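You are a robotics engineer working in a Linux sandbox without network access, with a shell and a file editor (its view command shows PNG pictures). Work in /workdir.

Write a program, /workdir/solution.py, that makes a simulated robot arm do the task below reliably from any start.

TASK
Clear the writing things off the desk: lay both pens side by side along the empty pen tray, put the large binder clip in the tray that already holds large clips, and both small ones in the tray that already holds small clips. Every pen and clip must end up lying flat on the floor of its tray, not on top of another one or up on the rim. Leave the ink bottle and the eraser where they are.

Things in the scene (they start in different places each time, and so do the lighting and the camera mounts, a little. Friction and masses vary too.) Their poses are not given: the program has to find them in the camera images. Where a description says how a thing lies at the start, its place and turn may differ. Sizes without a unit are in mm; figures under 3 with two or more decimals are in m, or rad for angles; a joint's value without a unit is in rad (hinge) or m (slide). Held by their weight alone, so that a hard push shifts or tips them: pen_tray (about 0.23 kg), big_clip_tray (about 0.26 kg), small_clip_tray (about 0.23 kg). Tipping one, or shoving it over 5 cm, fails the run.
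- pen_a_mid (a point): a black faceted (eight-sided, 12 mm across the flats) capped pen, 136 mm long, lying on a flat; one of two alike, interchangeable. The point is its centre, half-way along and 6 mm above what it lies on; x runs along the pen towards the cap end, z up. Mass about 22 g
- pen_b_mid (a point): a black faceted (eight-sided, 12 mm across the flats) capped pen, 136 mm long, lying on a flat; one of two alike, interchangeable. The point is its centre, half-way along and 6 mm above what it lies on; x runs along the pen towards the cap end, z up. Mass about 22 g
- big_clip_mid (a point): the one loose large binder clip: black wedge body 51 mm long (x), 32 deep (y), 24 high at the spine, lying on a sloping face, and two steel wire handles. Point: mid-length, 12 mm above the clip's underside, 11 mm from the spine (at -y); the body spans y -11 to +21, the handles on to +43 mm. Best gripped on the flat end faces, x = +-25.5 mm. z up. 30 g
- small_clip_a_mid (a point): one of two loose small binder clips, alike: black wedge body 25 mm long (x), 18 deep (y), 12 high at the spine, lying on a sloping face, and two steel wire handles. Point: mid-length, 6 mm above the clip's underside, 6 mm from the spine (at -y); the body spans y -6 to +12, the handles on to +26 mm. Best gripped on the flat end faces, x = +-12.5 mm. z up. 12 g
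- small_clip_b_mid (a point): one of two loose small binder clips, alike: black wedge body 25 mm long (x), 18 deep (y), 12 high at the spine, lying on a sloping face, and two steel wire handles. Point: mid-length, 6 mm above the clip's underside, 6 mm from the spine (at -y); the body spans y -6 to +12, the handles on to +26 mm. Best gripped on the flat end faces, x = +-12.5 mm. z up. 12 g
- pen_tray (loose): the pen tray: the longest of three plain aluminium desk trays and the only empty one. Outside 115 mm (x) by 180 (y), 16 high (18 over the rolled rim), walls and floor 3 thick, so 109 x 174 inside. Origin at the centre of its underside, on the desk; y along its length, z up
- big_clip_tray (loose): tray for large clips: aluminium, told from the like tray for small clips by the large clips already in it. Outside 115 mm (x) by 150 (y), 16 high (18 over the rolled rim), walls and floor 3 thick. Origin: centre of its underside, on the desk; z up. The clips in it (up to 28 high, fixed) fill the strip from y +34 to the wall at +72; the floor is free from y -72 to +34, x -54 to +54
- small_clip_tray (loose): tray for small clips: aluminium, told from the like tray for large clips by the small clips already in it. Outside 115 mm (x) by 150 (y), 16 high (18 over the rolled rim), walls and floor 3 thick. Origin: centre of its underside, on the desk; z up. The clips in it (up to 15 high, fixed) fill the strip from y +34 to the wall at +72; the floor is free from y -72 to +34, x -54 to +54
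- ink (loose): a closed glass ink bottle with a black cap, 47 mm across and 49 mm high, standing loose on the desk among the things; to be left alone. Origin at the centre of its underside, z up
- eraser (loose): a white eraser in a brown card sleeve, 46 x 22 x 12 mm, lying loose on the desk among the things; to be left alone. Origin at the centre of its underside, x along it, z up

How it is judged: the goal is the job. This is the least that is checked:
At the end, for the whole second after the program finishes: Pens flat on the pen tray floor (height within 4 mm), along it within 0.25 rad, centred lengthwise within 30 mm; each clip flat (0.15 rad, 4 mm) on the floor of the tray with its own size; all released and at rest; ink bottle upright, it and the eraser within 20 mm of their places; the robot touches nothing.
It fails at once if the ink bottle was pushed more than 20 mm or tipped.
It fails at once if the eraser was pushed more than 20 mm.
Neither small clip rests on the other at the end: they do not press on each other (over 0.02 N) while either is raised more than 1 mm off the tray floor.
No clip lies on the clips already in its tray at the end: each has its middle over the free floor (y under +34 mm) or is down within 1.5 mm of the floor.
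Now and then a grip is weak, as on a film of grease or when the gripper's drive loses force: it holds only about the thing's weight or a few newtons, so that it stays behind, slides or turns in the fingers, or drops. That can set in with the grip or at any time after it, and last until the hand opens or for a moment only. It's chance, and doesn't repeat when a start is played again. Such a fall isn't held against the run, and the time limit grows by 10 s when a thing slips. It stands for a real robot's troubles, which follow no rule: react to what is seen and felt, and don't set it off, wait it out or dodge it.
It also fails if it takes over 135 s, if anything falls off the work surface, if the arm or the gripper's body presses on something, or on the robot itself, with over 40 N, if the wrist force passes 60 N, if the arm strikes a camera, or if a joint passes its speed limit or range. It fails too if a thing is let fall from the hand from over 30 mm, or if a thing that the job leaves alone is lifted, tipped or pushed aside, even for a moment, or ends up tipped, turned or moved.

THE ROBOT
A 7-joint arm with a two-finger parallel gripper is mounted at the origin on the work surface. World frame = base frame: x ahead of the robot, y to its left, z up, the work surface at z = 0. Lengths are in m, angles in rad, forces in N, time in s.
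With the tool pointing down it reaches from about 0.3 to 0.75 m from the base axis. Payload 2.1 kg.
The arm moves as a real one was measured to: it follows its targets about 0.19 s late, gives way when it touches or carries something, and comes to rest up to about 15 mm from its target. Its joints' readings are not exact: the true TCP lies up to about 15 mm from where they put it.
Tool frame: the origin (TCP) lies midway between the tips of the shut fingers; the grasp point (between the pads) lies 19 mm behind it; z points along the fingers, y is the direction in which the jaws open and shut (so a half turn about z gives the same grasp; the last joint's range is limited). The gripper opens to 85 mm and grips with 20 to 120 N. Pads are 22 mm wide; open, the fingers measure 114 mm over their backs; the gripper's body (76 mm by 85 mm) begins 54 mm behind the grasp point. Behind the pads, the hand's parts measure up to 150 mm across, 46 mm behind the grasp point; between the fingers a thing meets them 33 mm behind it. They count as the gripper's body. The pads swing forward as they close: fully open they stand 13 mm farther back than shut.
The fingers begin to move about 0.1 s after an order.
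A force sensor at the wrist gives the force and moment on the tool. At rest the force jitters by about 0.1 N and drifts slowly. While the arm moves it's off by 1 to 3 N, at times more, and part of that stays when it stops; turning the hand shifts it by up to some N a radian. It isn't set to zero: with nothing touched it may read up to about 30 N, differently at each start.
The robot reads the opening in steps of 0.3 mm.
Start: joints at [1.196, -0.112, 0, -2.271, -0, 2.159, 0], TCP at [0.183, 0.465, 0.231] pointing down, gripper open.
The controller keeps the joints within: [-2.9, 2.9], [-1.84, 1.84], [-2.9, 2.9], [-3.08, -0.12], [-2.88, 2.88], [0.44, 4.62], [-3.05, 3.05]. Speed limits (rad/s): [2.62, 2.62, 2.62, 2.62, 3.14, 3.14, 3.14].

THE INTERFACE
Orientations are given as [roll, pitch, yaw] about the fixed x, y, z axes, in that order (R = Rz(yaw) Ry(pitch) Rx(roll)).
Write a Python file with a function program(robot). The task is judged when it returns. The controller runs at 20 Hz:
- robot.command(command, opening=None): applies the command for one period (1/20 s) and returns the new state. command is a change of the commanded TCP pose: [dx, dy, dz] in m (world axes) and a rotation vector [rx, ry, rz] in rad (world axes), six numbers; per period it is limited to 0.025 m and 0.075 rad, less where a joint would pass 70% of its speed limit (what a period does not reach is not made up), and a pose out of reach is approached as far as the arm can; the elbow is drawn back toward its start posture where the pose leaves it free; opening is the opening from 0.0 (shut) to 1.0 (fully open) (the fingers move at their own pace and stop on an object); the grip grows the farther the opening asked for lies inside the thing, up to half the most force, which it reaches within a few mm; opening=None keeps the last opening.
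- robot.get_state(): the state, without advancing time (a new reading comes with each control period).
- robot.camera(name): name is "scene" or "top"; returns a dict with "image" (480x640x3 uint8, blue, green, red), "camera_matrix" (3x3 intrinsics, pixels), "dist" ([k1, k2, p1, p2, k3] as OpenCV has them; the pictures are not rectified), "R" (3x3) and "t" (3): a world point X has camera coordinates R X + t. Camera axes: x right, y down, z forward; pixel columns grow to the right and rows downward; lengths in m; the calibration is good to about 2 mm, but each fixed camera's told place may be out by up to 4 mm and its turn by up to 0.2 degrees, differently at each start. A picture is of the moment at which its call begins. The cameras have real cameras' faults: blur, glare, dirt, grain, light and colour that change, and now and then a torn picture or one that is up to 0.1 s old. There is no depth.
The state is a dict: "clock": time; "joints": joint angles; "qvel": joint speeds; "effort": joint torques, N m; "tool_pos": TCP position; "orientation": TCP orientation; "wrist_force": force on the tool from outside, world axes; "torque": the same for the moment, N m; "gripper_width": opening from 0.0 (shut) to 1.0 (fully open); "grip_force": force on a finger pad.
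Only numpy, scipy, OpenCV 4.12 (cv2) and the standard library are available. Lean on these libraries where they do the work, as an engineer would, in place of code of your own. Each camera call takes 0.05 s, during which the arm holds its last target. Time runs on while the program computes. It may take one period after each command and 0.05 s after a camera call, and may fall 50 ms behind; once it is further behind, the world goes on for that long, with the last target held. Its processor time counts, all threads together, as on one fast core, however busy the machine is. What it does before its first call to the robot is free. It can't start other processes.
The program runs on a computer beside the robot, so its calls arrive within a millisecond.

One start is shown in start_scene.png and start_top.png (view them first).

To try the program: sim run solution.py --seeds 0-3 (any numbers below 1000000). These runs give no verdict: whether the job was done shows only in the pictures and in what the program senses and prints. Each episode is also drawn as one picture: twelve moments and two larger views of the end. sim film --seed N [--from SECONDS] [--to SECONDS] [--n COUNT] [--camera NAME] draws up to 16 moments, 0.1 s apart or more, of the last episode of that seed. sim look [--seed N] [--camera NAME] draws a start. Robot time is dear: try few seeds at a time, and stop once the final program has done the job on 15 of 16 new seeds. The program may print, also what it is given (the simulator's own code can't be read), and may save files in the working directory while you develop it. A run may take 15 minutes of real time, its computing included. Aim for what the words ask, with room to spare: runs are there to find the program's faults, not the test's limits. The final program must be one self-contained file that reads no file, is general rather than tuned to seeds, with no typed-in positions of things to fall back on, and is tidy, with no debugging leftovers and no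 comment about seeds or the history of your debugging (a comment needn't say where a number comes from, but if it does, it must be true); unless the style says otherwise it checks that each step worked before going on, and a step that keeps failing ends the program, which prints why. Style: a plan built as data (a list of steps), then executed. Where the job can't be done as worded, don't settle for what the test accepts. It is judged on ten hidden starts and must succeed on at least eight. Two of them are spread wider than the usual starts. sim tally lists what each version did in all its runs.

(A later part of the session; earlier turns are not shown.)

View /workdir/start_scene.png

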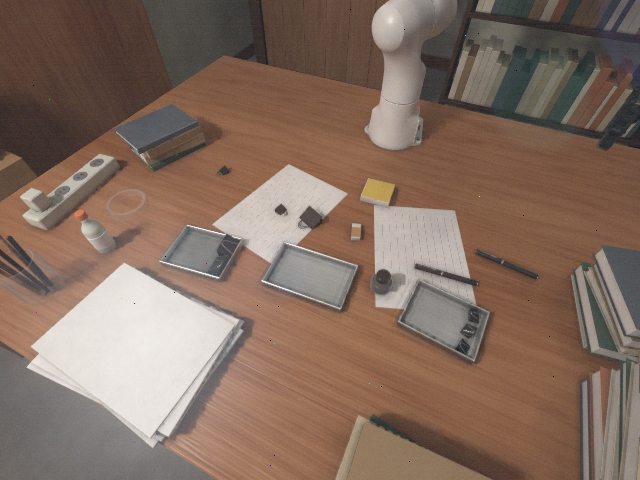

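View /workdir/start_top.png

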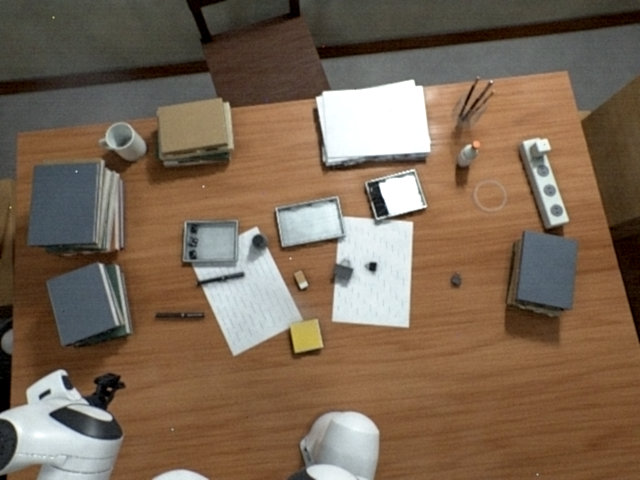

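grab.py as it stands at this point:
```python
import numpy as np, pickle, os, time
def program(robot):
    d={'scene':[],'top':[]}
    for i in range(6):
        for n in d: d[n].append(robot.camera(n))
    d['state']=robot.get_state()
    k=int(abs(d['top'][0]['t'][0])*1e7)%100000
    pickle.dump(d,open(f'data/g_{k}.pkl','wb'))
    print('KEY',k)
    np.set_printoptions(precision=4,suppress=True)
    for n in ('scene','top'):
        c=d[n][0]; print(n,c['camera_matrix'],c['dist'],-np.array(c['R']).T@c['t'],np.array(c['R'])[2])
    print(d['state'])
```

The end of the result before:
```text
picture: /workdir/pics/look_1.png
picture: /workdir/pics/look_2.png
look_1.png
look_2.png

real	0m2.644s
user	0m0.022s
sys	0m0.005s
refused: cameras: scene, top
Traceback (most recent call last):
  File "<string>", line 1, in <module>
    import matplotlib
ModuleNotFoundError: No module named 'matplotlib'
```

```bash
cd /workdir; mv data/g_32455.pkl data/s0.pkl; mv data/g_67165.pkl data/s1.pkl; mv data/g_31059.pkl data/s2.pkl; mv data/g_1211.pkl data/s3.pkl
cat > grabs.sh <<'E'
sim run grab.py --seeds $1 | awk '/^seed/{s=$2;sub(":","",s)} /KEY/{print "mv data/g_"$2".pkl data/s"s".pkl"}' | sh
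E
sh grabs.sh 4-23; ls data
cat > util.py <<'E'
import numpy as np, cv2, pickle
def load(s): return pickle.load(open(f'data/s{s}.pkl','rb'))
def proj(c,P):
    P=np.asarray(P,float); X=P@np.array(c['R']).T+c['t']; x=X[...,:2]/X[...,2:]
    r=(x**2).sum(-1,keepdims=True); d=c['dist']; x=x*(1+d[0]*r+d[1]*r*r); K=np.array(c['camera_matrix'])
    return x*K[0,0]+K[:2,2]
def ortho(c,img,z=0,res=.001,x=(.2,.8),y=(-.5,.5)):
    X,Y=np.meshgrid(np.arange(x[1],x[0],-res),np.arange(y[1],y[0],-res),indexing='ij')
    uv=proj(c,np.stack([X,Y,X*0+z],-1)).astype(np.float32)
    return cv2.remap(img,uv,None,cv2.INTER_CUBIC)
def med(l): return np.median([c['image'] for c in l],0).astype(np.uint8)
E
python3 -c "
from util import *
for k in range(3):
  rows=[]
  for s in range(4*k,4*k+4):
    d=load(s); rows.append(np.hstack([ortho(d[n][0],med(d[n]),x=(.25,.75)) for n in ('top','scene')]))
  cv2.imwrite(f'pics/o{k}.png',np.vstack(rows))
"
```

View /workdir/pics/o0.png

View /workdir/pics/o1.png

View /workdir/pics/o2.png

```text
s0.pkl
s1.pkl
s10.pkl
s11.pkl
s12.pkl
s13.pkl
s14.pkl
s15.pkl
s16.pkl
s17.pkl
s18.pkl
s19.pkl
s2.pkl
s20.pkl
s21.pkl
s22.pkl
s23.pkl
s3.pkl
s4.pkl
s5.pkl
s6.pkl
s7.pkl
s8.pkl
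s9.pkl
```

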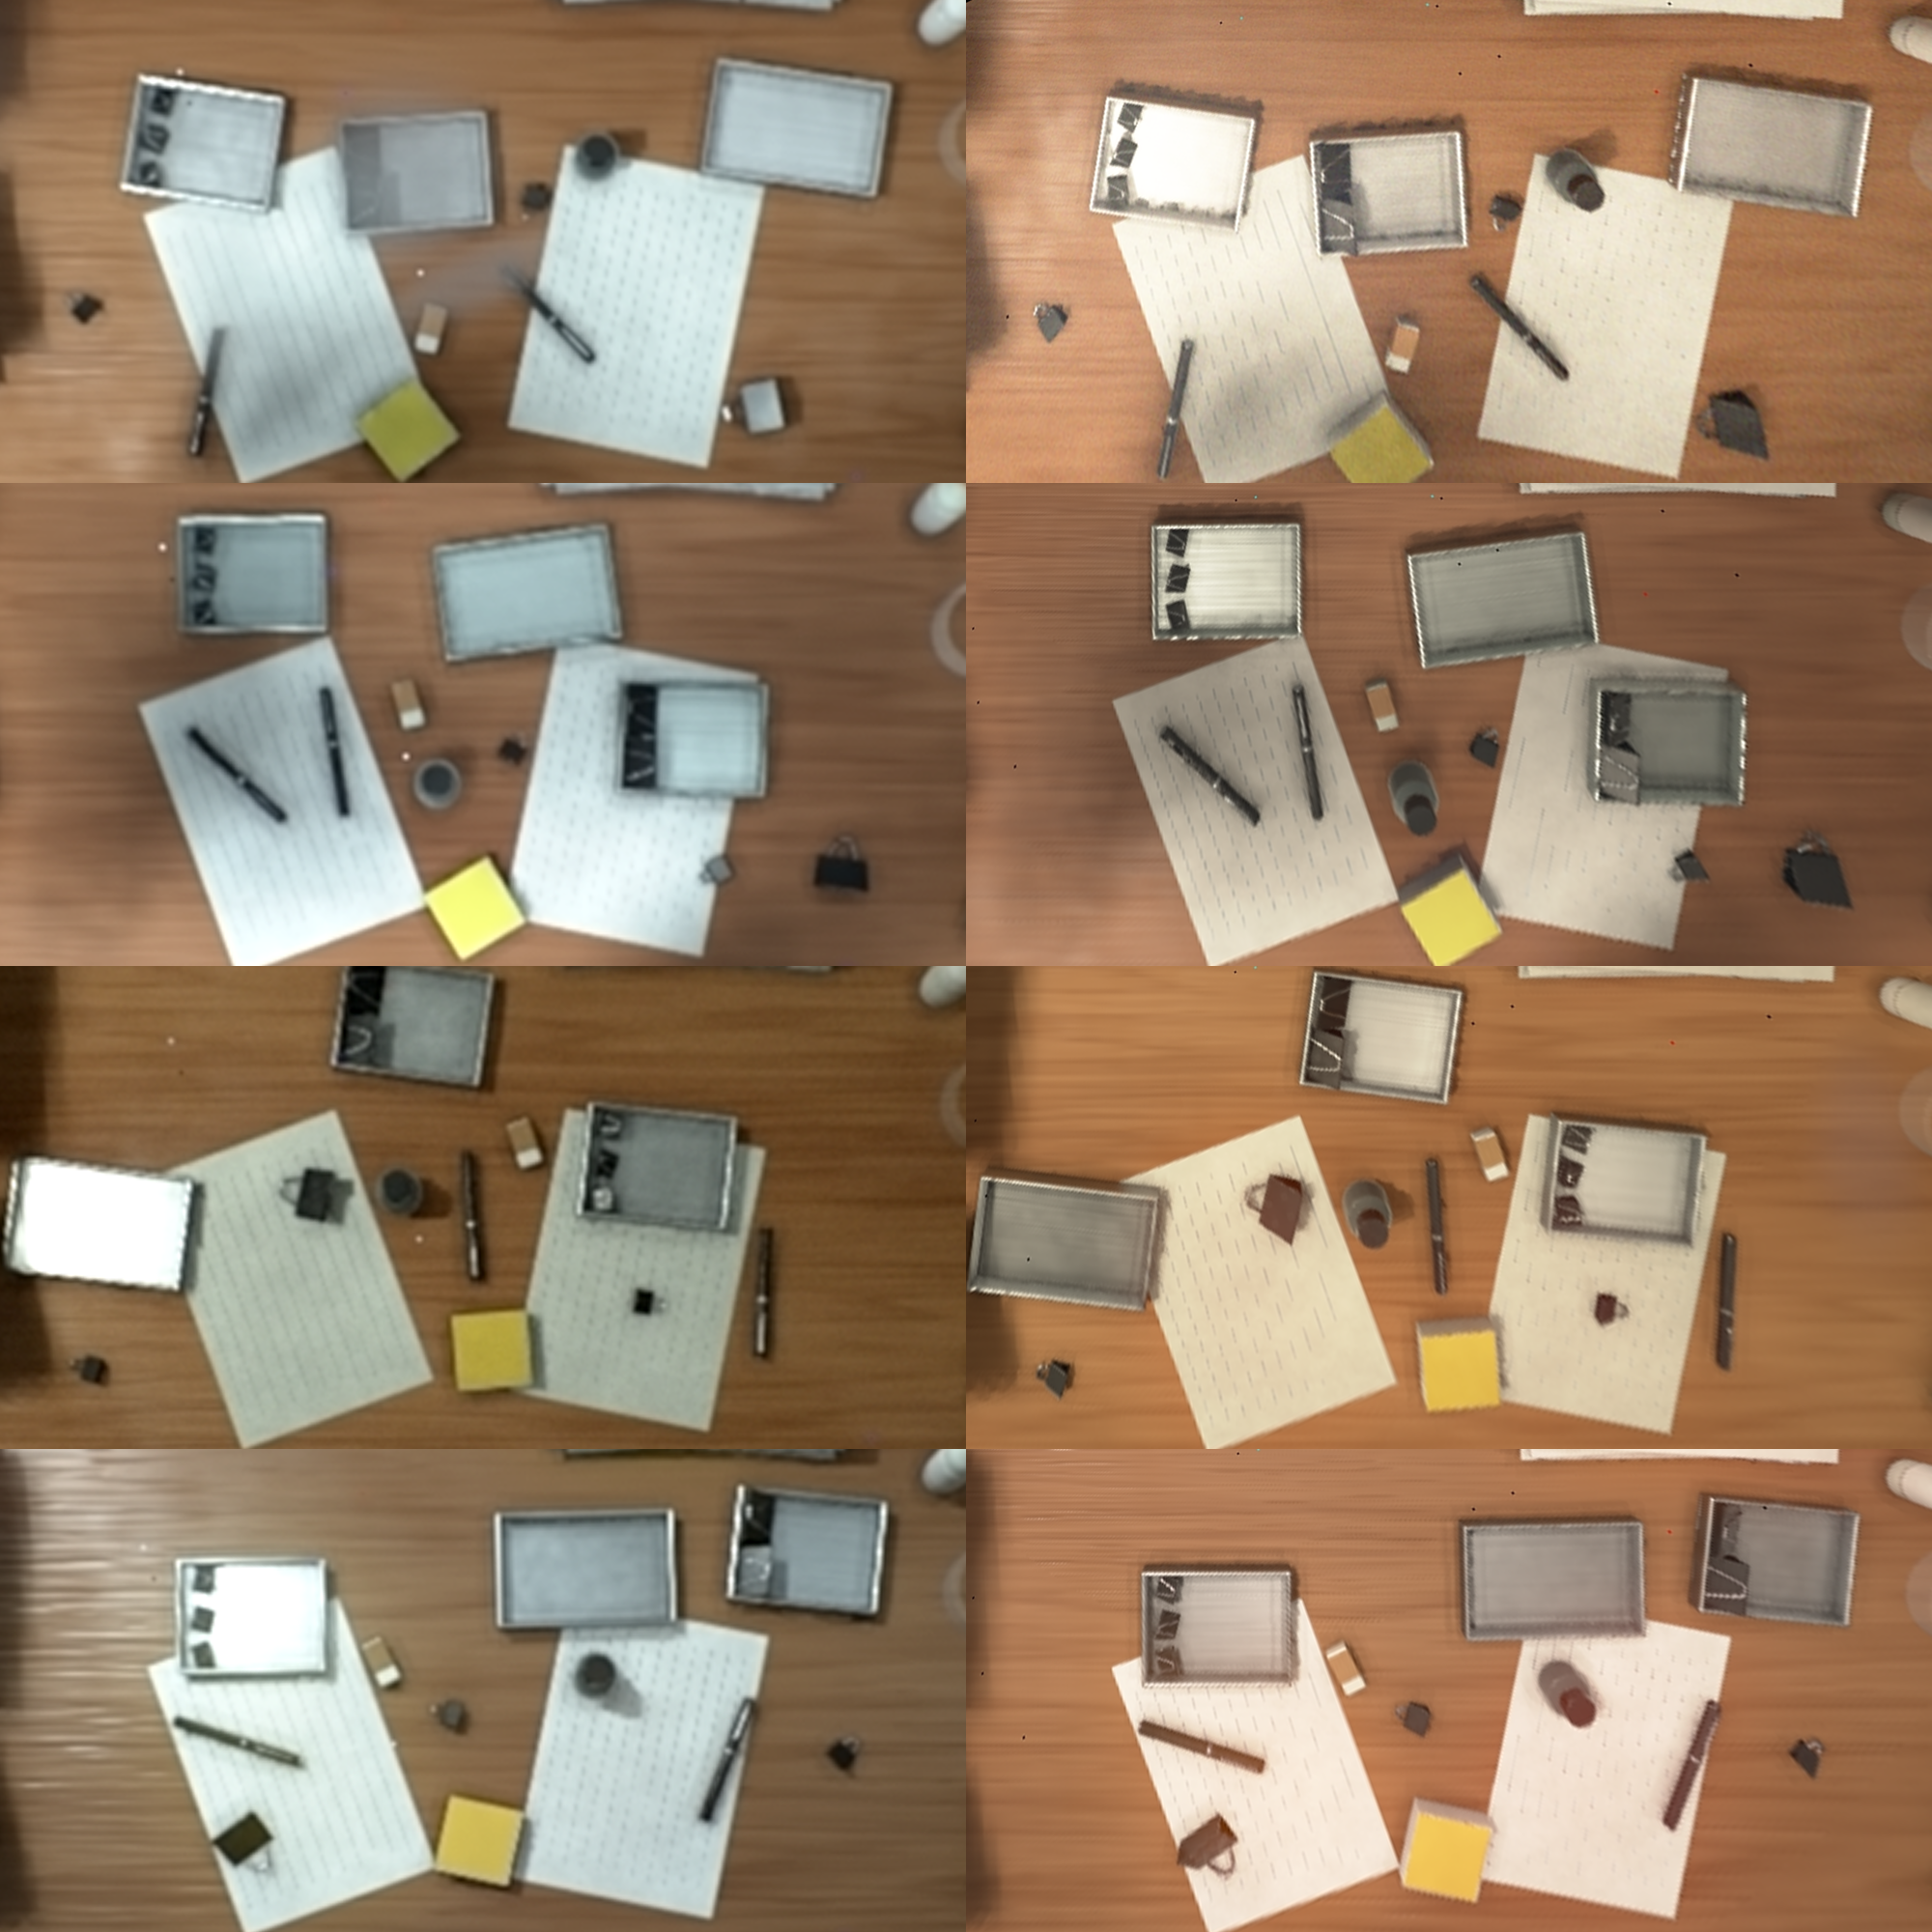

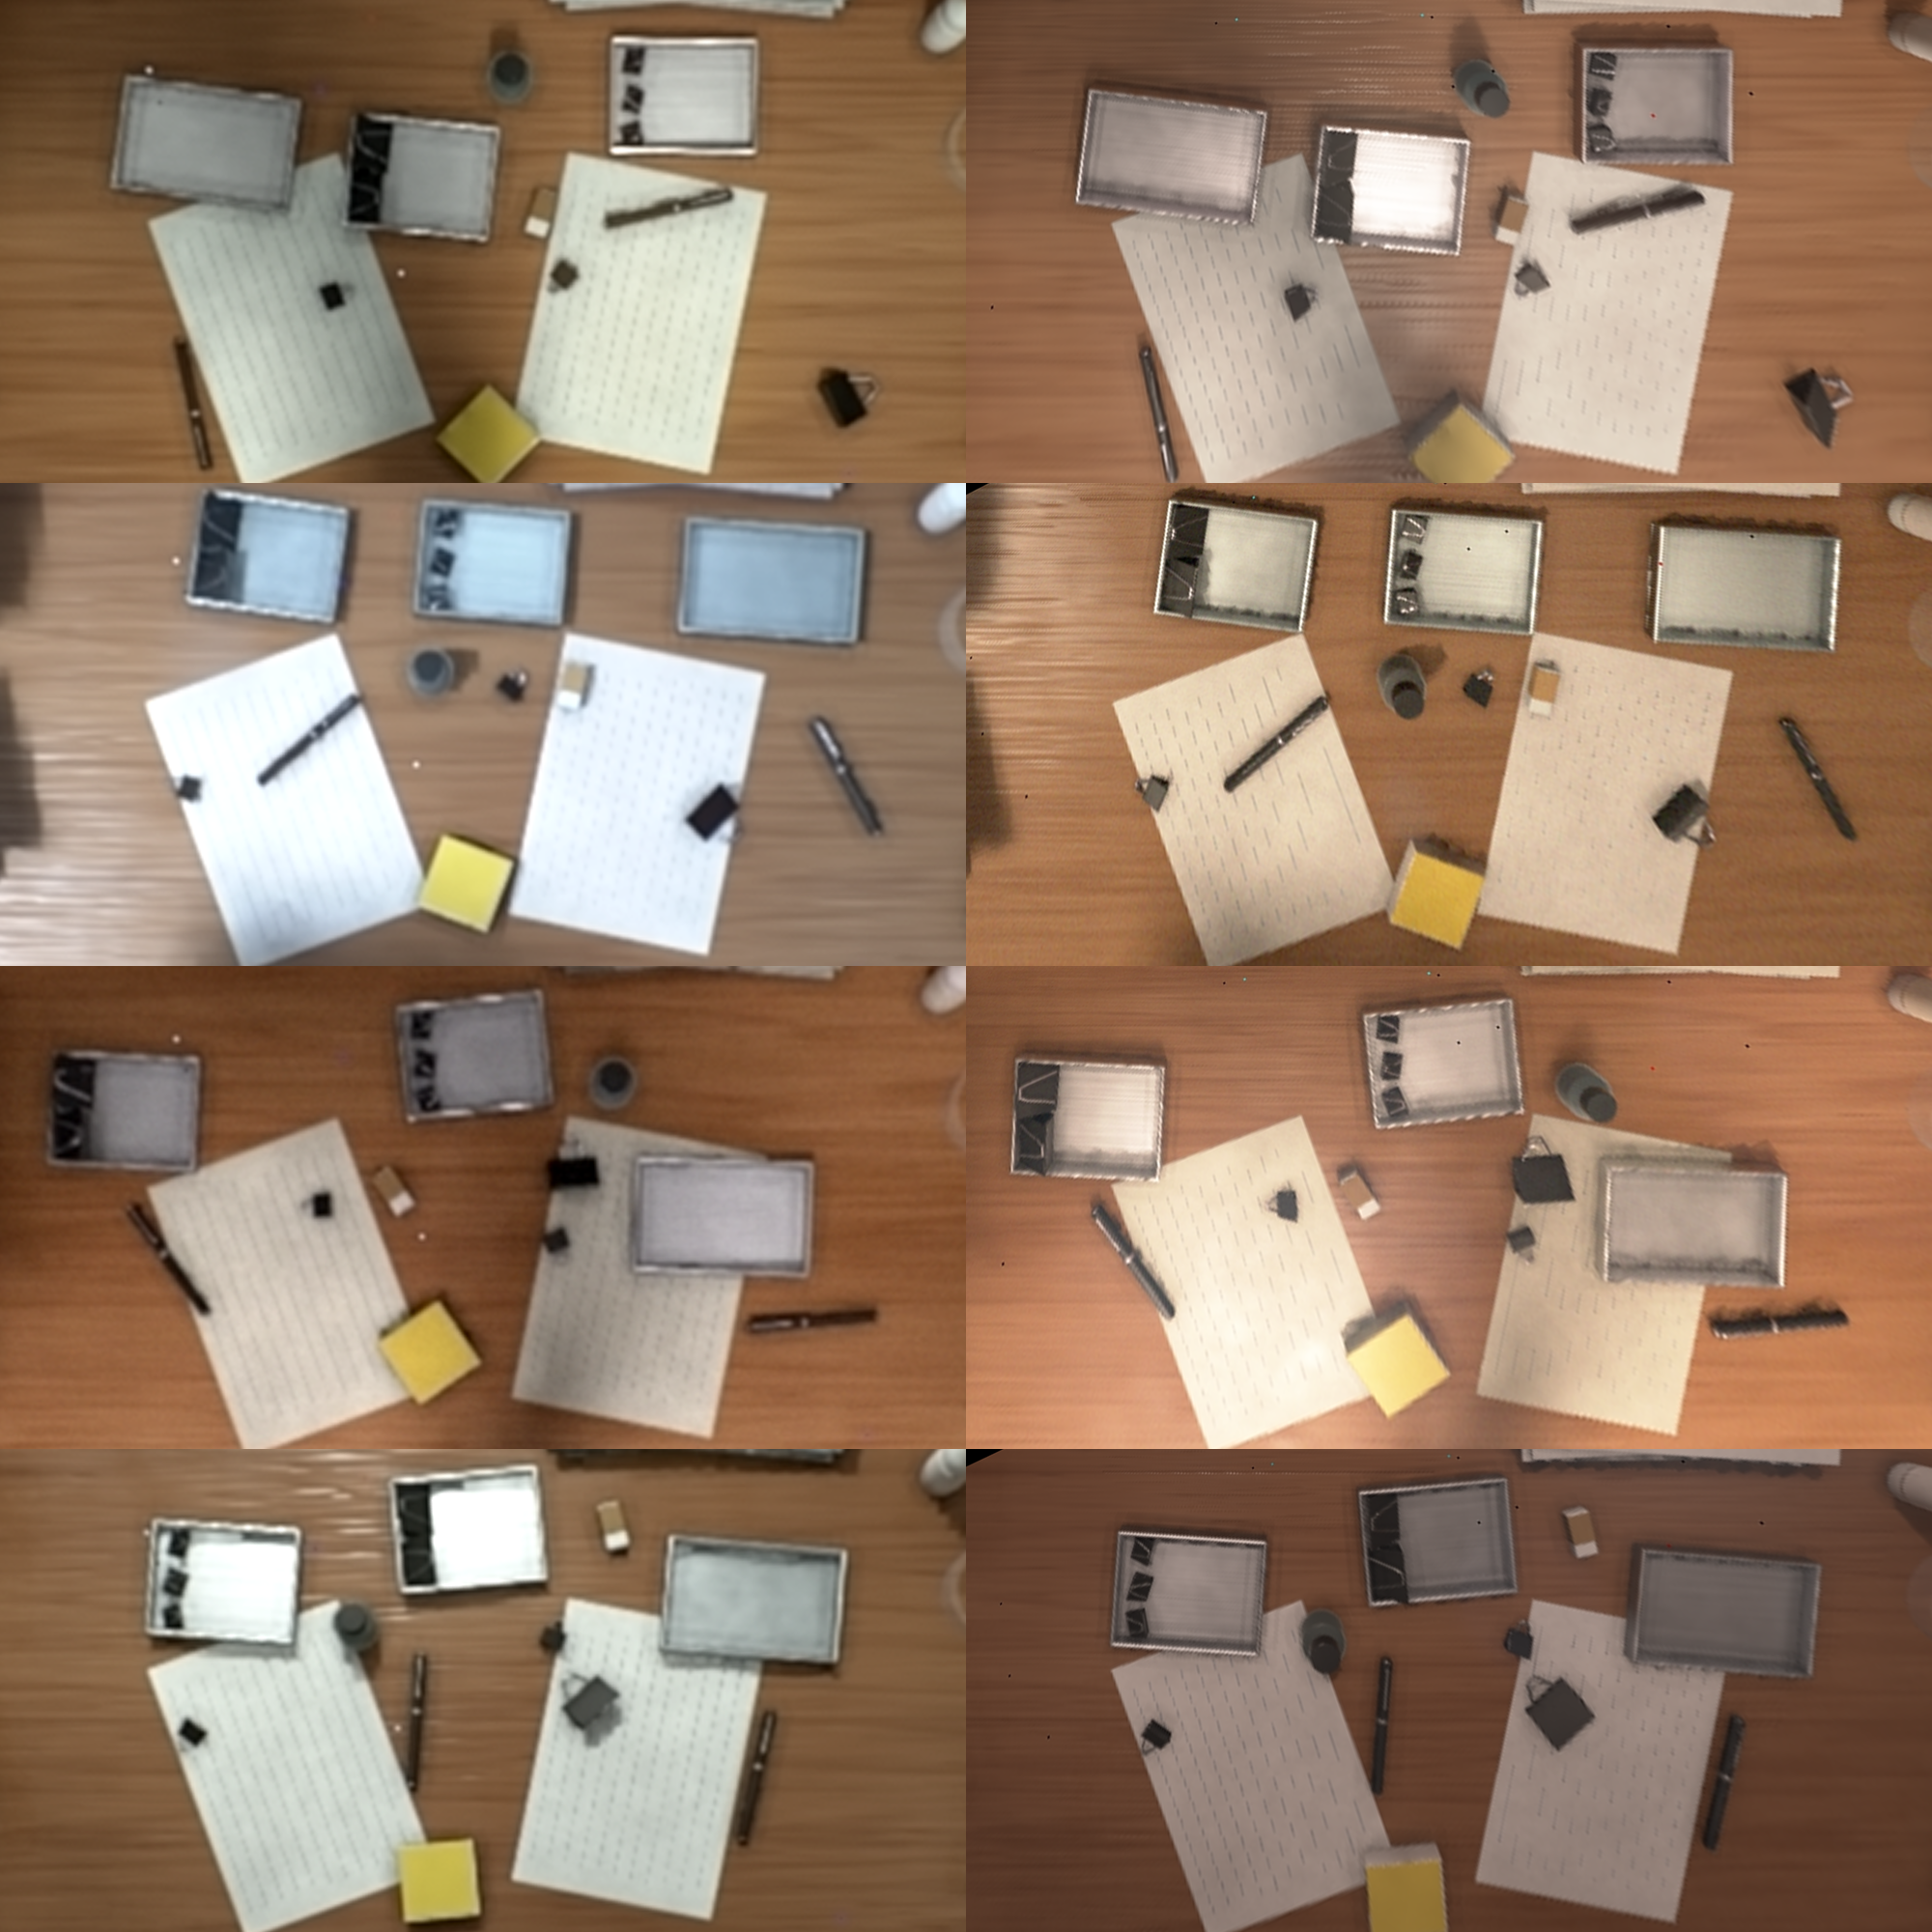

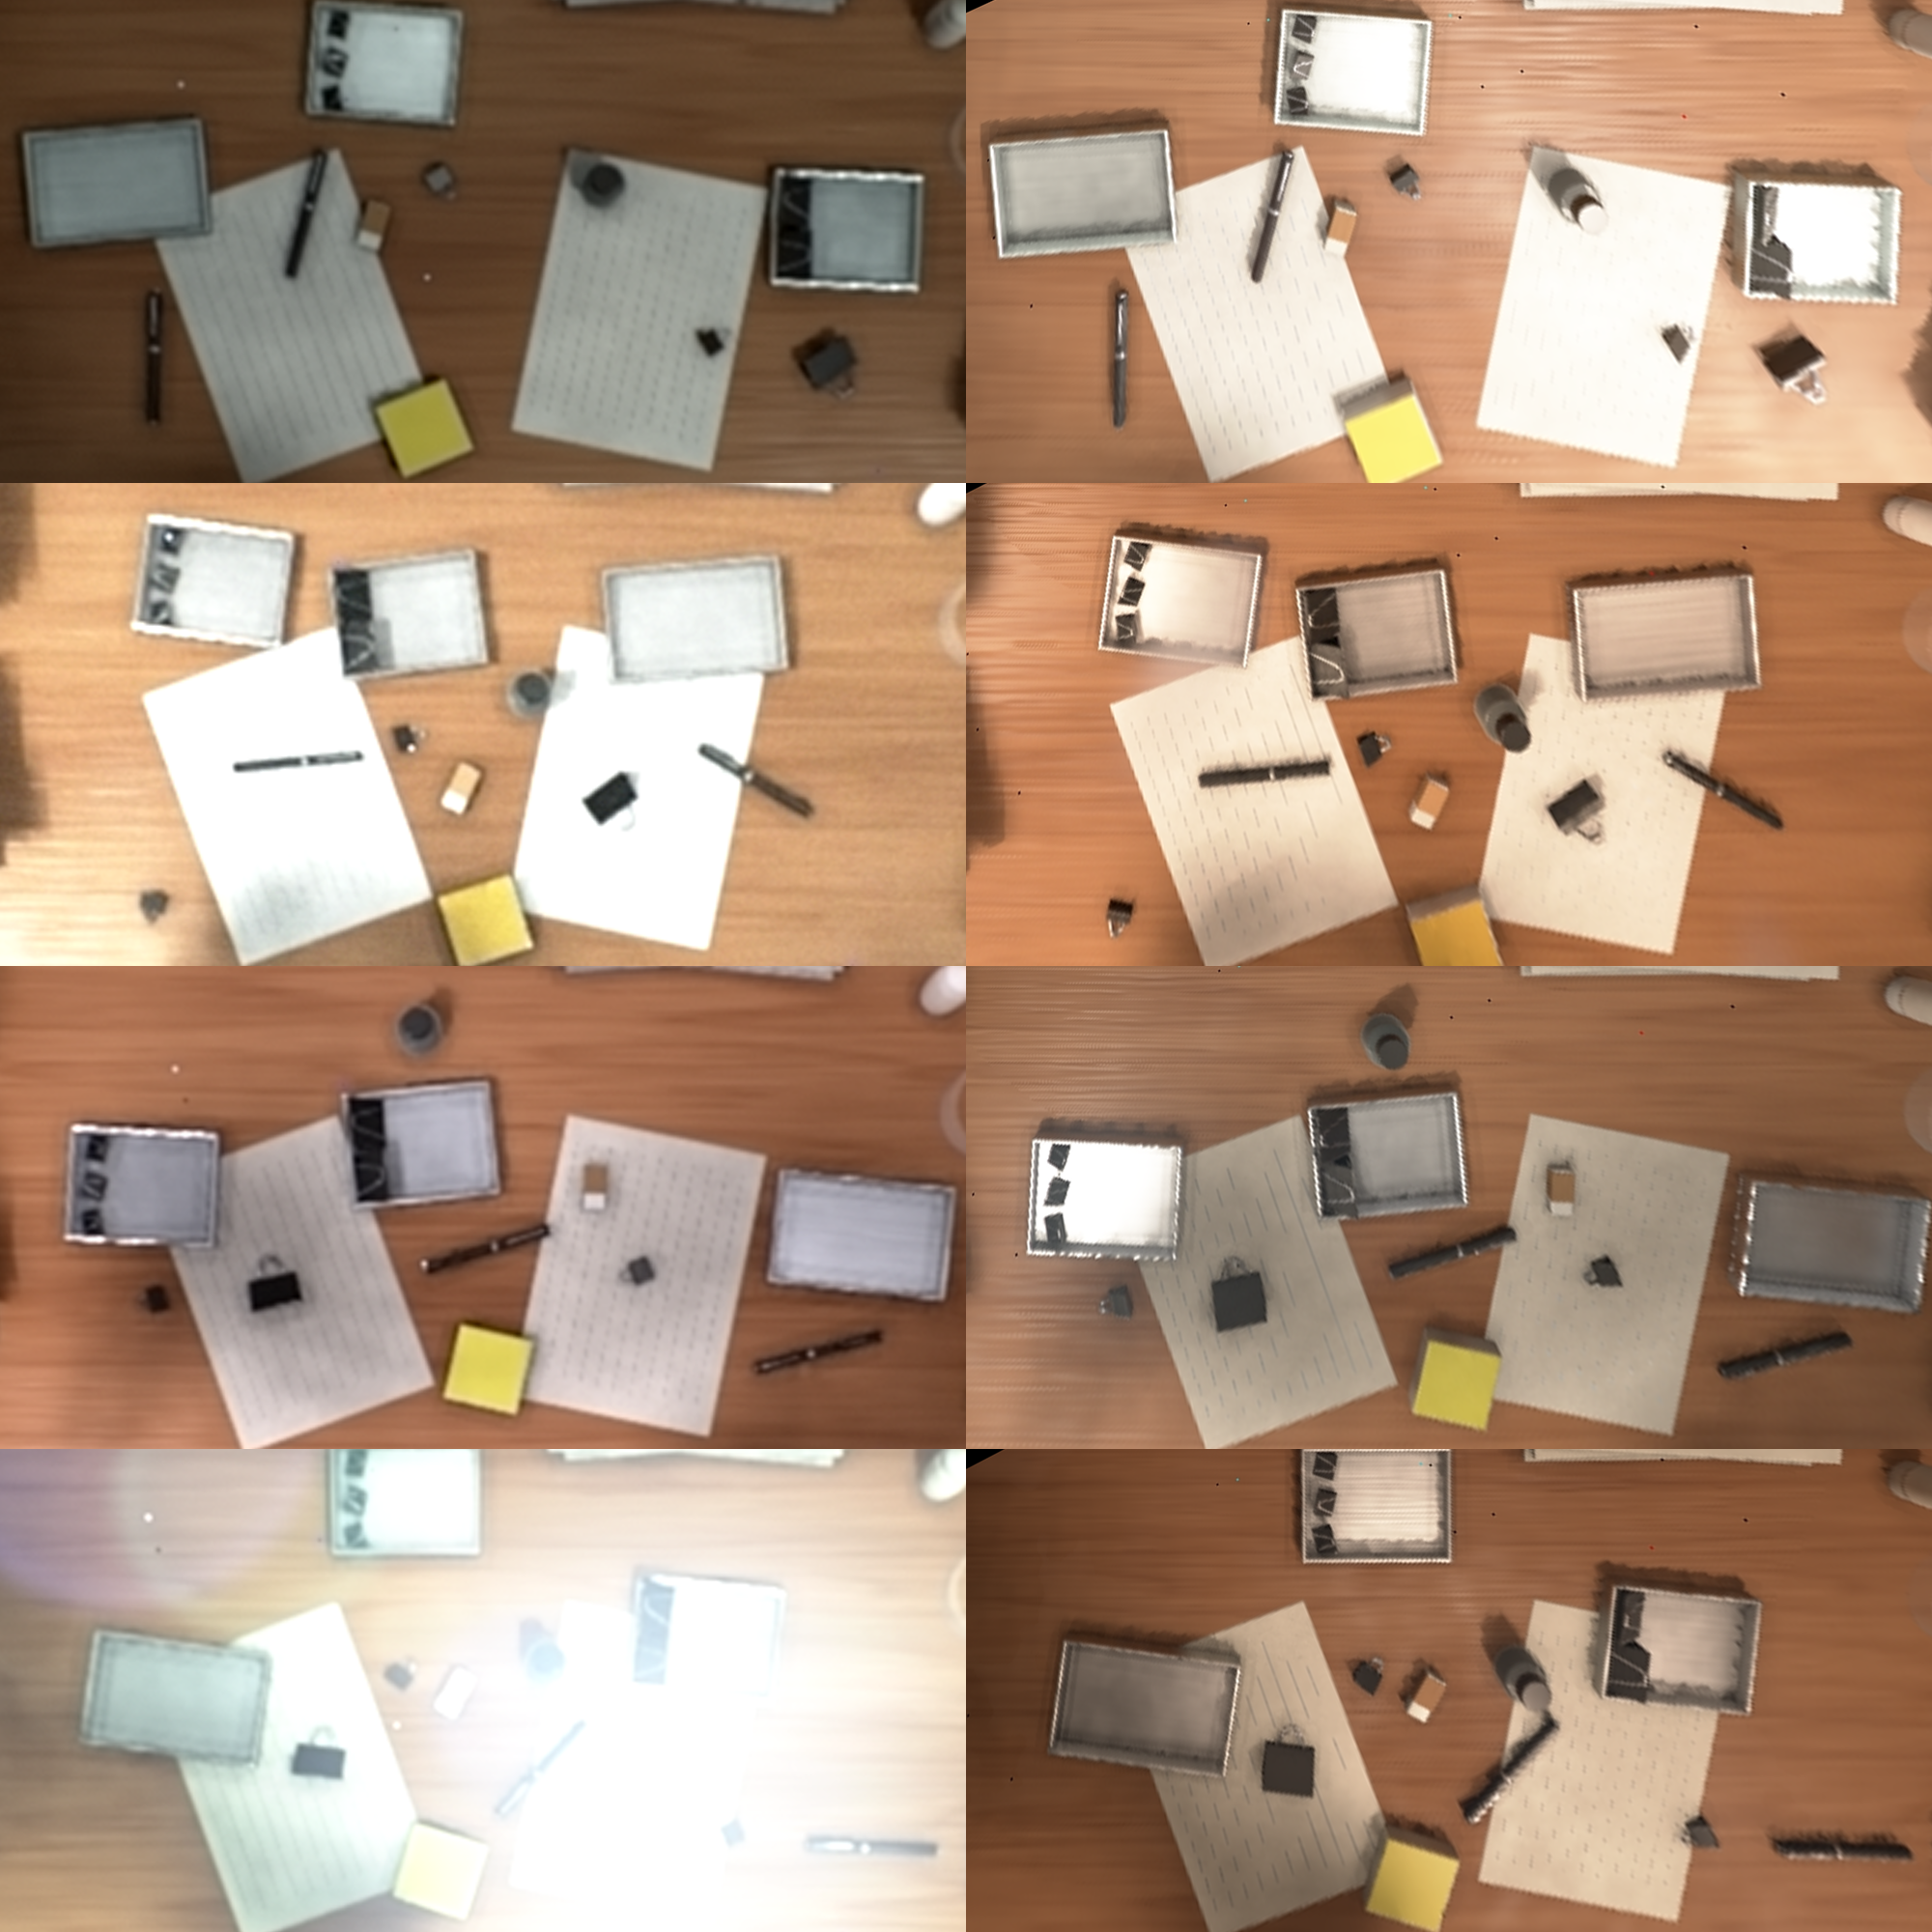

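```bash
cd /workdir; python3 -c "
from util import *
for k in range(2):
  rows=[]
  for s in range(12+6*k,18+6*k):
    d=load(s); rows.append(np.vstack([ortho(d[n][0],med(d[n]),x=(.15,.85),y=(-.6,.6),res=.0018) for n in ('top','scene')]))
  cv2.imwrite(f'pics/o{k}.png',np.vstack([np.hstack(rows[:3]),np.hstack(rows[3:])]))
for s in range(12):
  d=load(s)
  for n in ('top','scene'):
    m=med(d[n]).astype(float); print(s,n,[(round(c['image'].mean(),1),round((c['image']-m).std(),1)) for c in d[n]].__repr__().replace('np.float64',''))
"
```

View /workdir/pics/o0.png

View /workdir/pics/o1.png

```text
0 top [((104.5), (0.8)), ((104.5), (0.8)), ((104.5), (0.8)), ((104.5), (0.8)), ((104.5), (0.8)), ((104.5), (0.8))]
0 scene [((122.3), (8.1)), ((120.0), (9.2)), ((119.7), (10.6)), ((122.6), (10.9)), ((125.1), (9.4)), ((122.8), (8.1))]
1 top [((116.1), (0.8)), ((116.1), (0.8)), ((116.1), (0.8)), ((116.1), (0.8)), ((116.1), (0.8)), ((116.1), (0.8))]
1 scene [((109.1), (2.6)), ((106.7), (2.3)), ((106.6), (2.5)), ((107.0), (2.5)), ((105.2), (2.5)), ((108.8), (2.6))]
2 top [((83.6), (3.1)), ((83.2), (3.3)), ((83.0), (3.5)), ((83.3), (3.6)), ((83.6), (3.2)), ((83.6), (3.0))]
2 scene [((106.8), (1.6)), ((108.4), (1.7)), ((107.8), (1.9)), ((108.2), (2.0)), ((109.0), (1.9)), ((108.1), (1.6))]
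3 top [((101.3), (1.1)), ((101.3), (1.1)), ((101.4), (1.1)), ((101.3), (1.1)), ((101.3), (1.1)), ((101.3), (1.1))]
3 scene [((115.8), (1.6)), ((119.5), (2.5)), ((120.8), (3.0)), ((116.5), (2.4)), ((115.9), (1.6)), ((116.6), (1.4))]
4 top [((89.3), (3.3)), ((88.6), (4.0)), ((88.3), (4.9)), ((88.8), (5.1)), ((89.4), (4.1)), ((89.4), (3.2))]
4 scene [((98.7), (3.1)), ((96.3), (4.0)), ((96.6), (4.8)), ((97.3), (4.7)), ((99.0), (4.0)), ((98.7), (3.1))]
5 top [((124.7), (0.7)), ((124.7), (0.7)), ((124.7), (0.8)), ((124.7), (0.7)), ((124.7), (0.7)), ((124.7), (0.7))]
5 scene [((102.1), (5.9)), ((99.5), (5.7)), ((101.3), (5.8)), ((103.2), (6.1)), ((100.1), (5.7)), ((98.6), (5.8))]
6 top [((88.5), (3.8)), ((89.1), (4.2)), ((89.4), (4.5)), ((89.2), (4.6)), ((88.8), (4.1)), ((88.6), (3.7))]
6 scene [((114.4), (2.9)), ((115.4), (2.8)), ((119.1), (3.4)), ((115.5), (2.8)), ((115.5), (2.8)), ((115.5), (2.8))]
7 top [((99.6), (0.9)), ((99.7), (1.0)), ((99.8), (1.1)), ((99.8), (1.1)), ((99.7), (1.0)), ((99.6), (0.9))]
7 scene [((73.2), (0.5)), ((73.2), (0.7)), ((73.7), (0.9)), ((77.1), (1.8)), ((73.4), (0.7)), ((73.2), (0.5))]
8 top [((59.5), (3.8)), ((59.2), (4.9)), ((60.0), (5.9)), ((60.9), (5.8)), ((60.8), (4.9)), ((59.8), (3.8))]
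8 scene [((135.2), (0.3)), ((135.2), (0.3)), ((135.2), (0.3)), ((137.5), (0.9)), ((135.2), (0.3)), ((137.9), (1.0))]
9 top [((157.4), (4.6)), ((157.3), (4.6)), ((157.2), (4.7)), ((157.1), (4.6)), ((157.3), (4.7)), ((157.3), (4.6))]
9 scene [((124.2), (2.1)), ((120.3), (1.2)), ((120.3), (1.2)), ((120.3), (1.2)), ((118.9), (1.4)), ((120.3), (1.2))]
10 top [((113.5), (1.1)), ((113.5), (1.1)), ((113.5), (1.1)), ((113.5), (1.1)), ((113.5), (1.1)), ((113.5), (1.1))]
10 scene [((102.5), (0.9)), ((103.4), (1.0)), ((102.5), (0.9)), ((108.7), (2.6)), ((102.6), (0.9)), ((102.4), (0.9))]
11 top [((169.1), (14.9)), ((170.0), (18.3)), ((167.4), (23.4)), ((164.7), (22.7)), ((165.2), (18.3)), ((168.2), (15.2))]
11 scene [((84.0), (0.3)), ((85.5), (0.8)), ((84.0), (0.3)), ((87.1), (1.4)), ((84.0), (0.3)), ((84.0), (0.3))]
```

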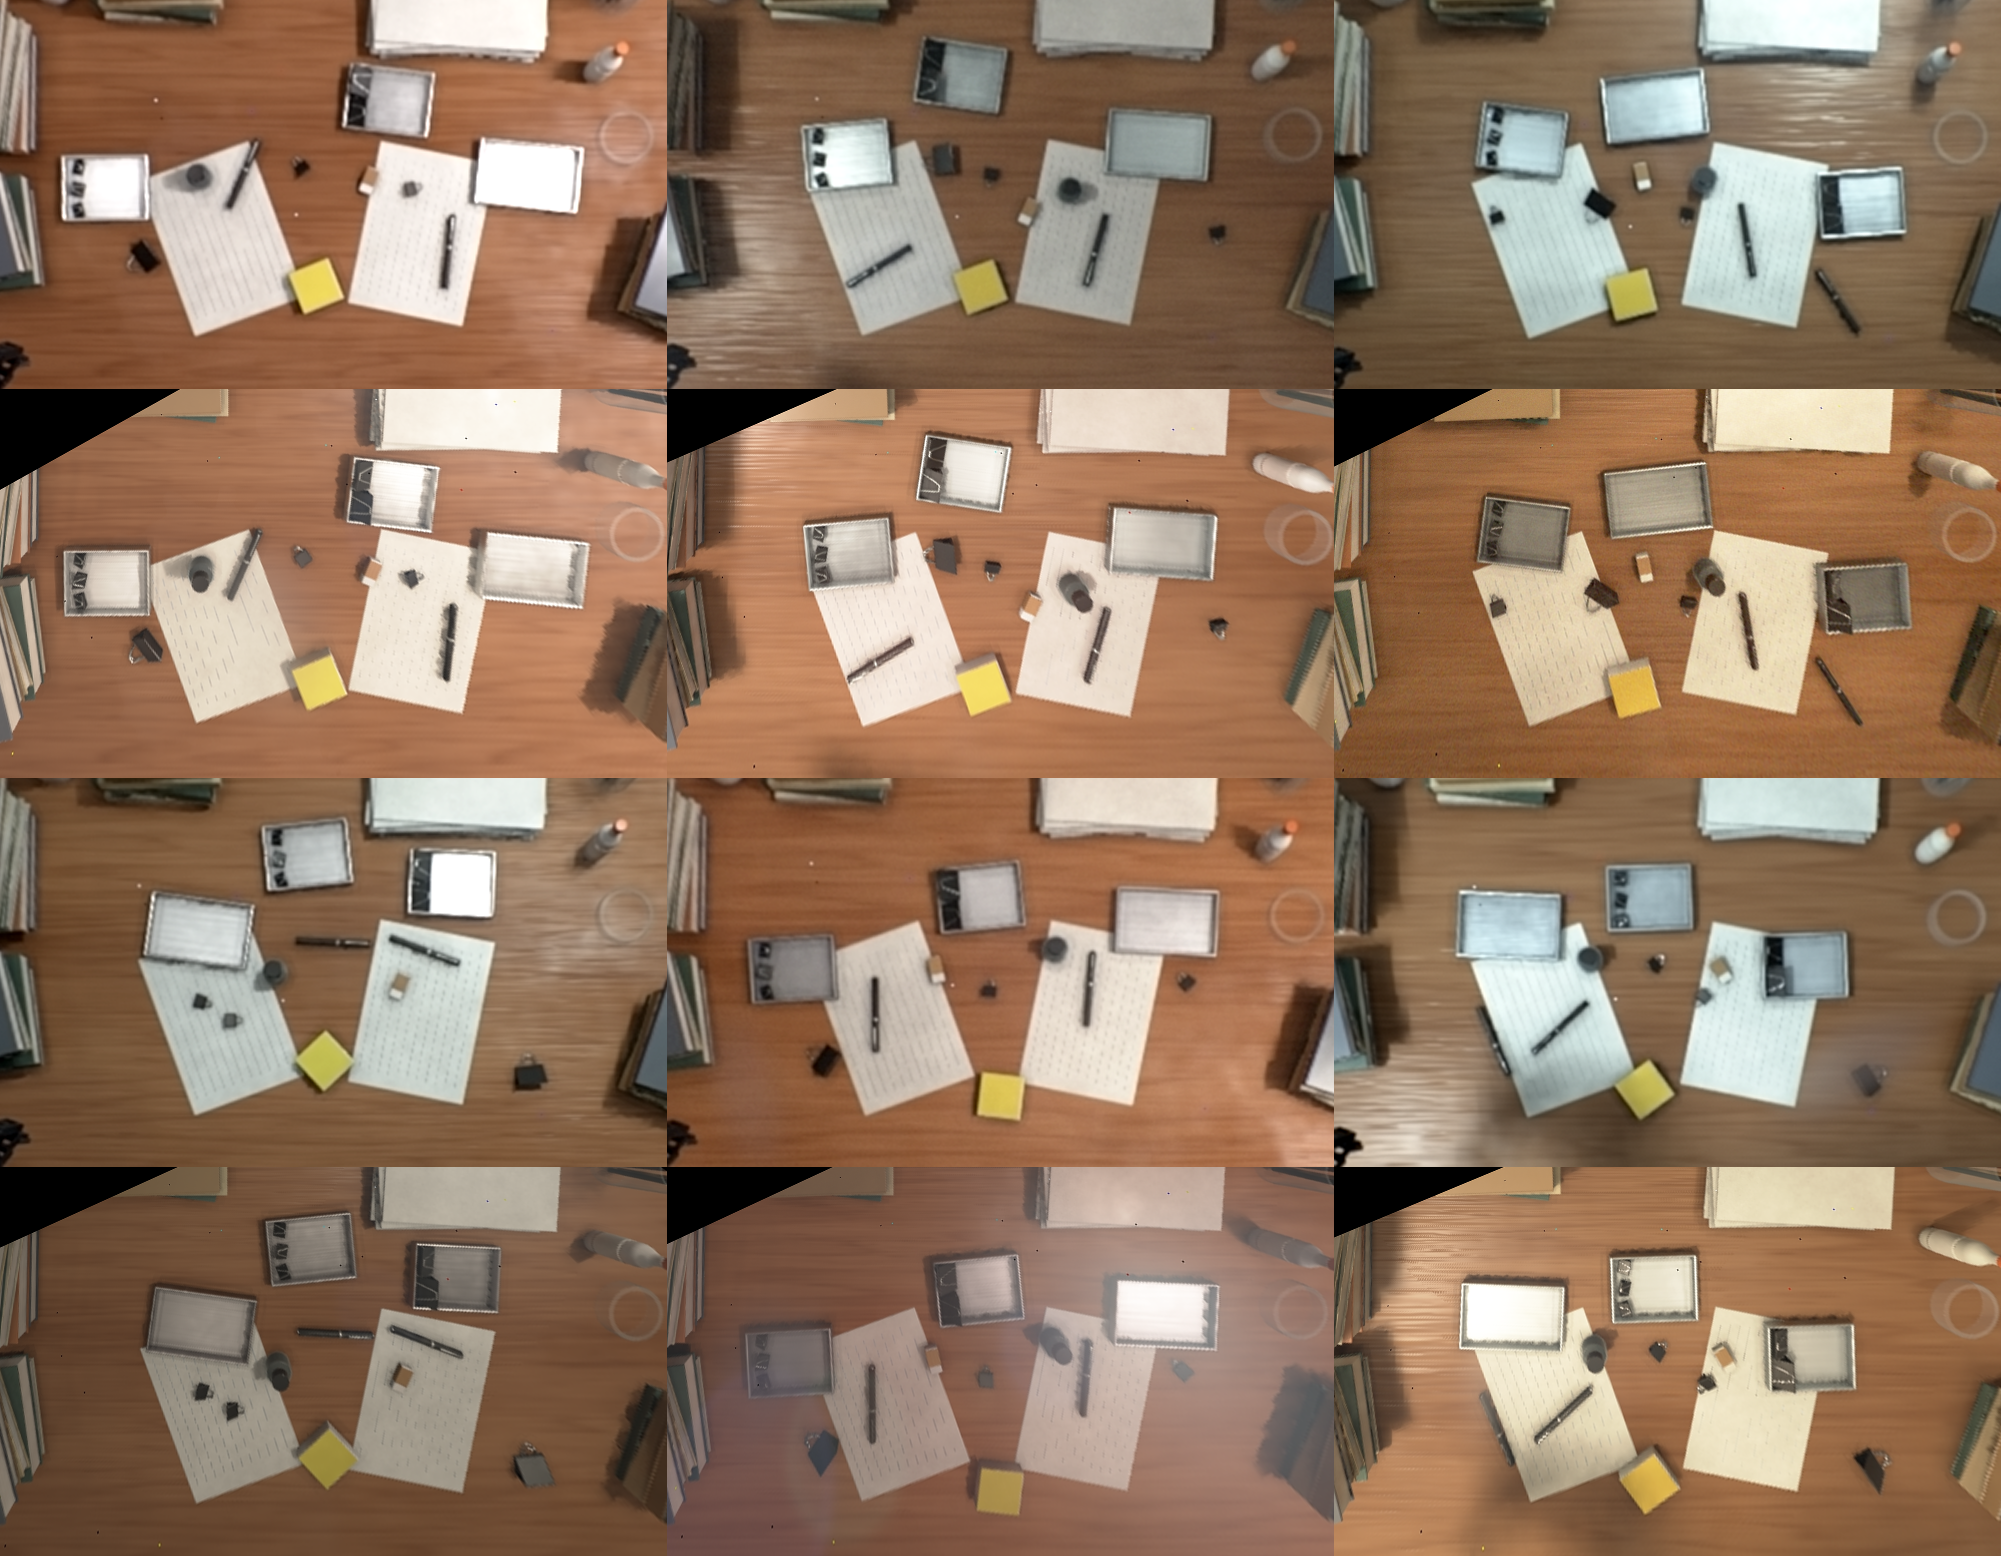

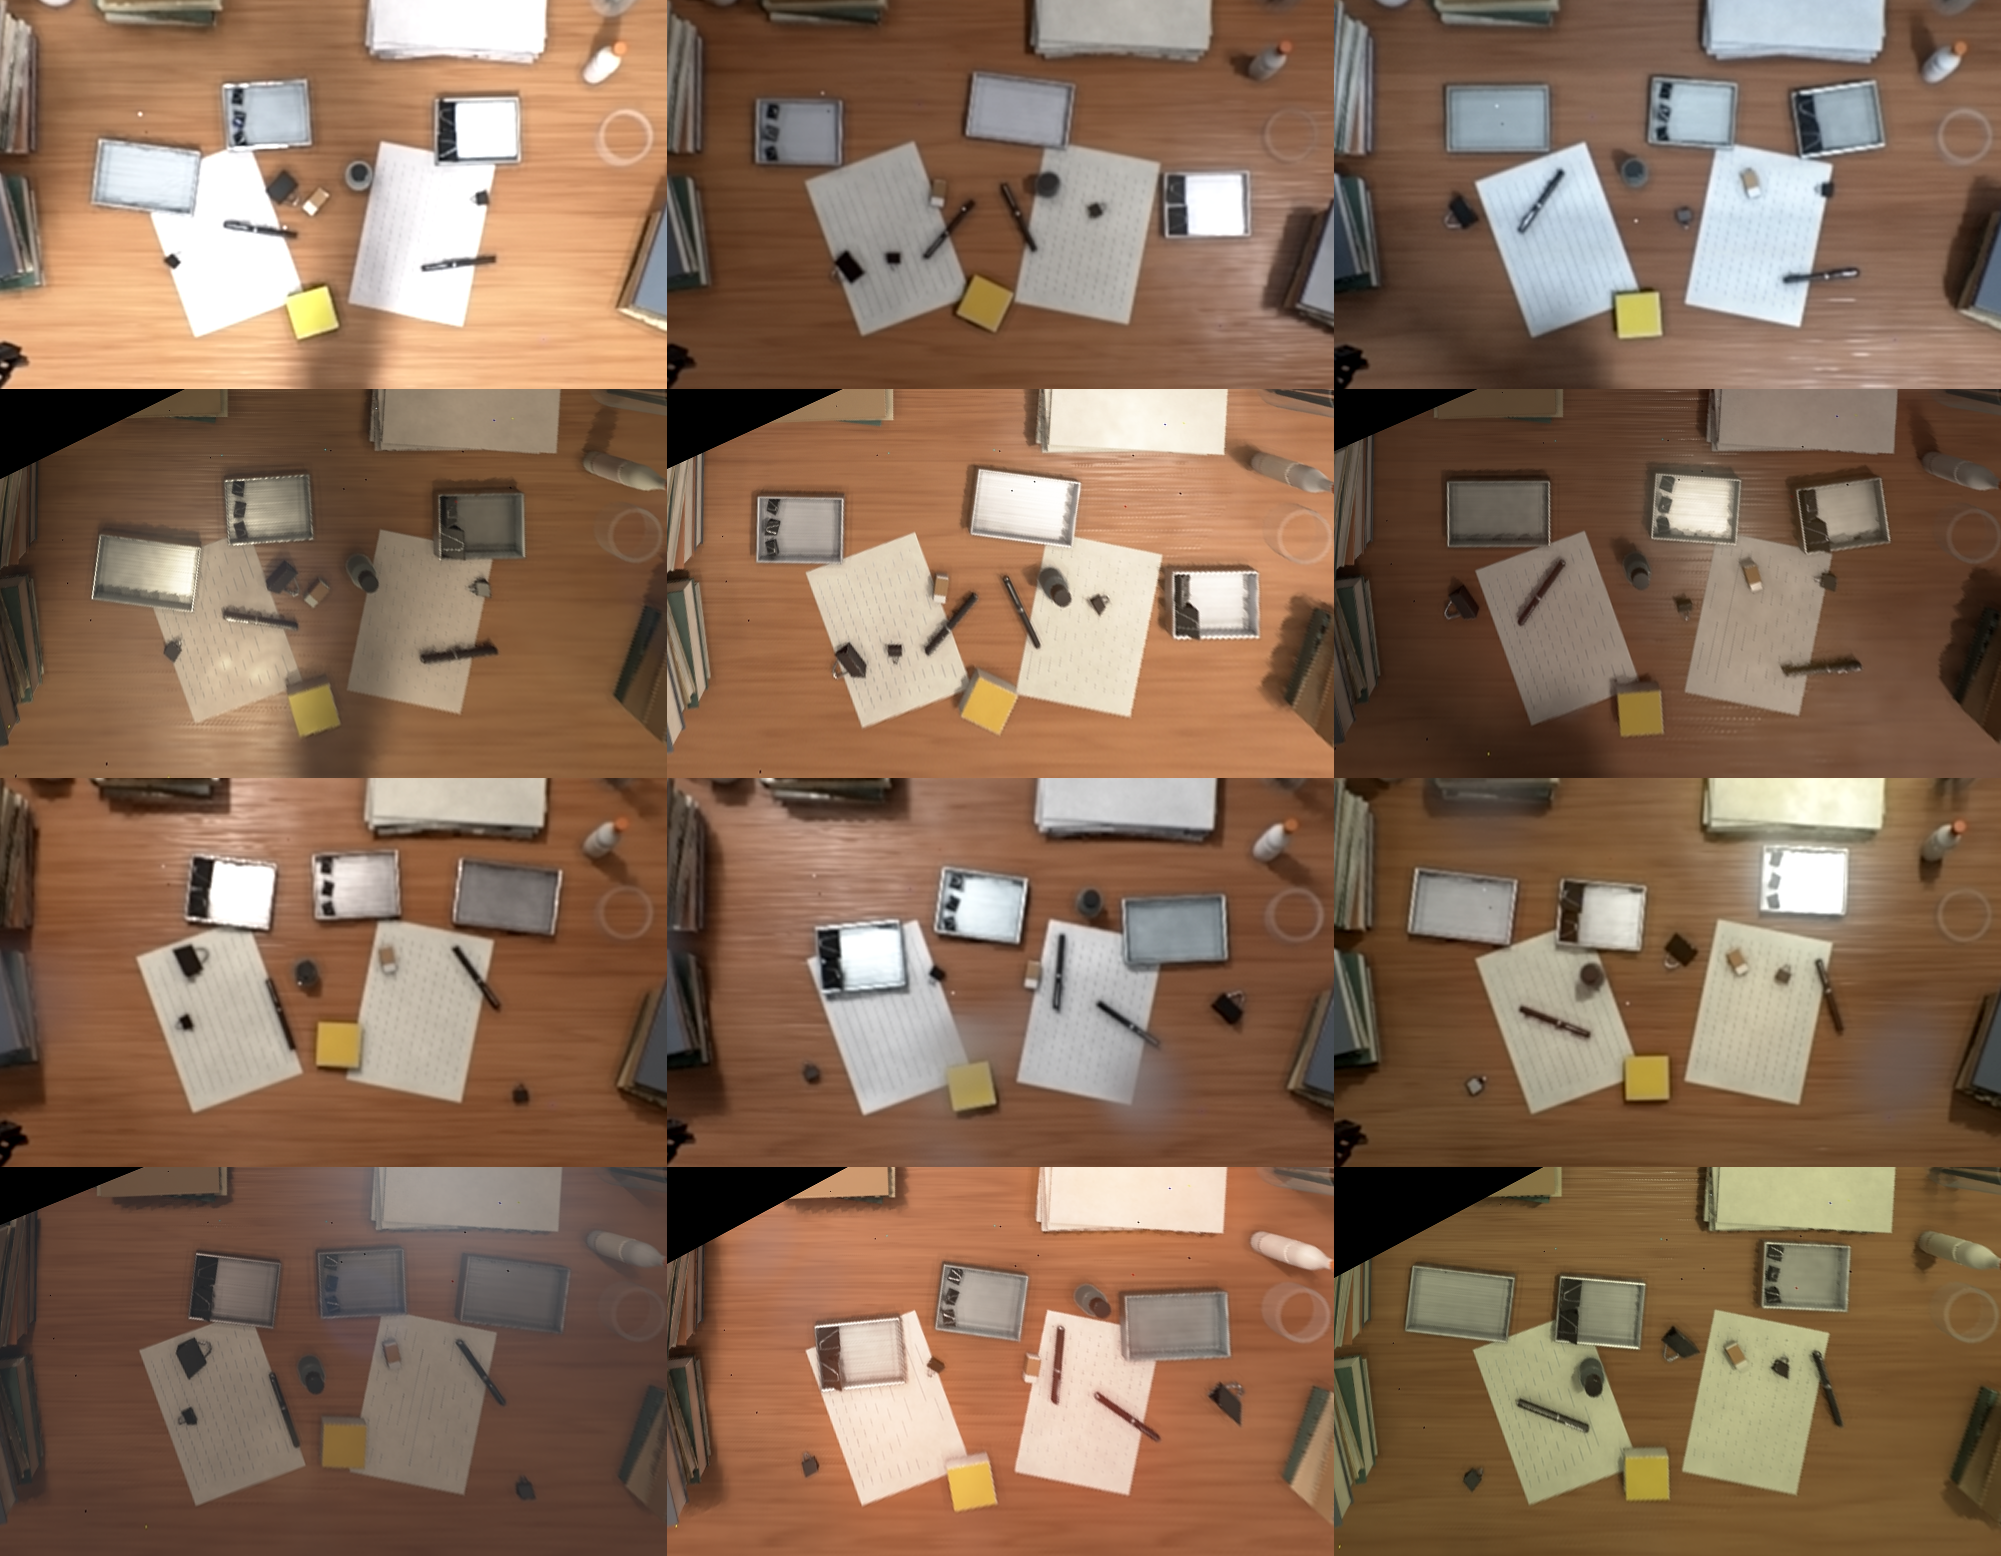

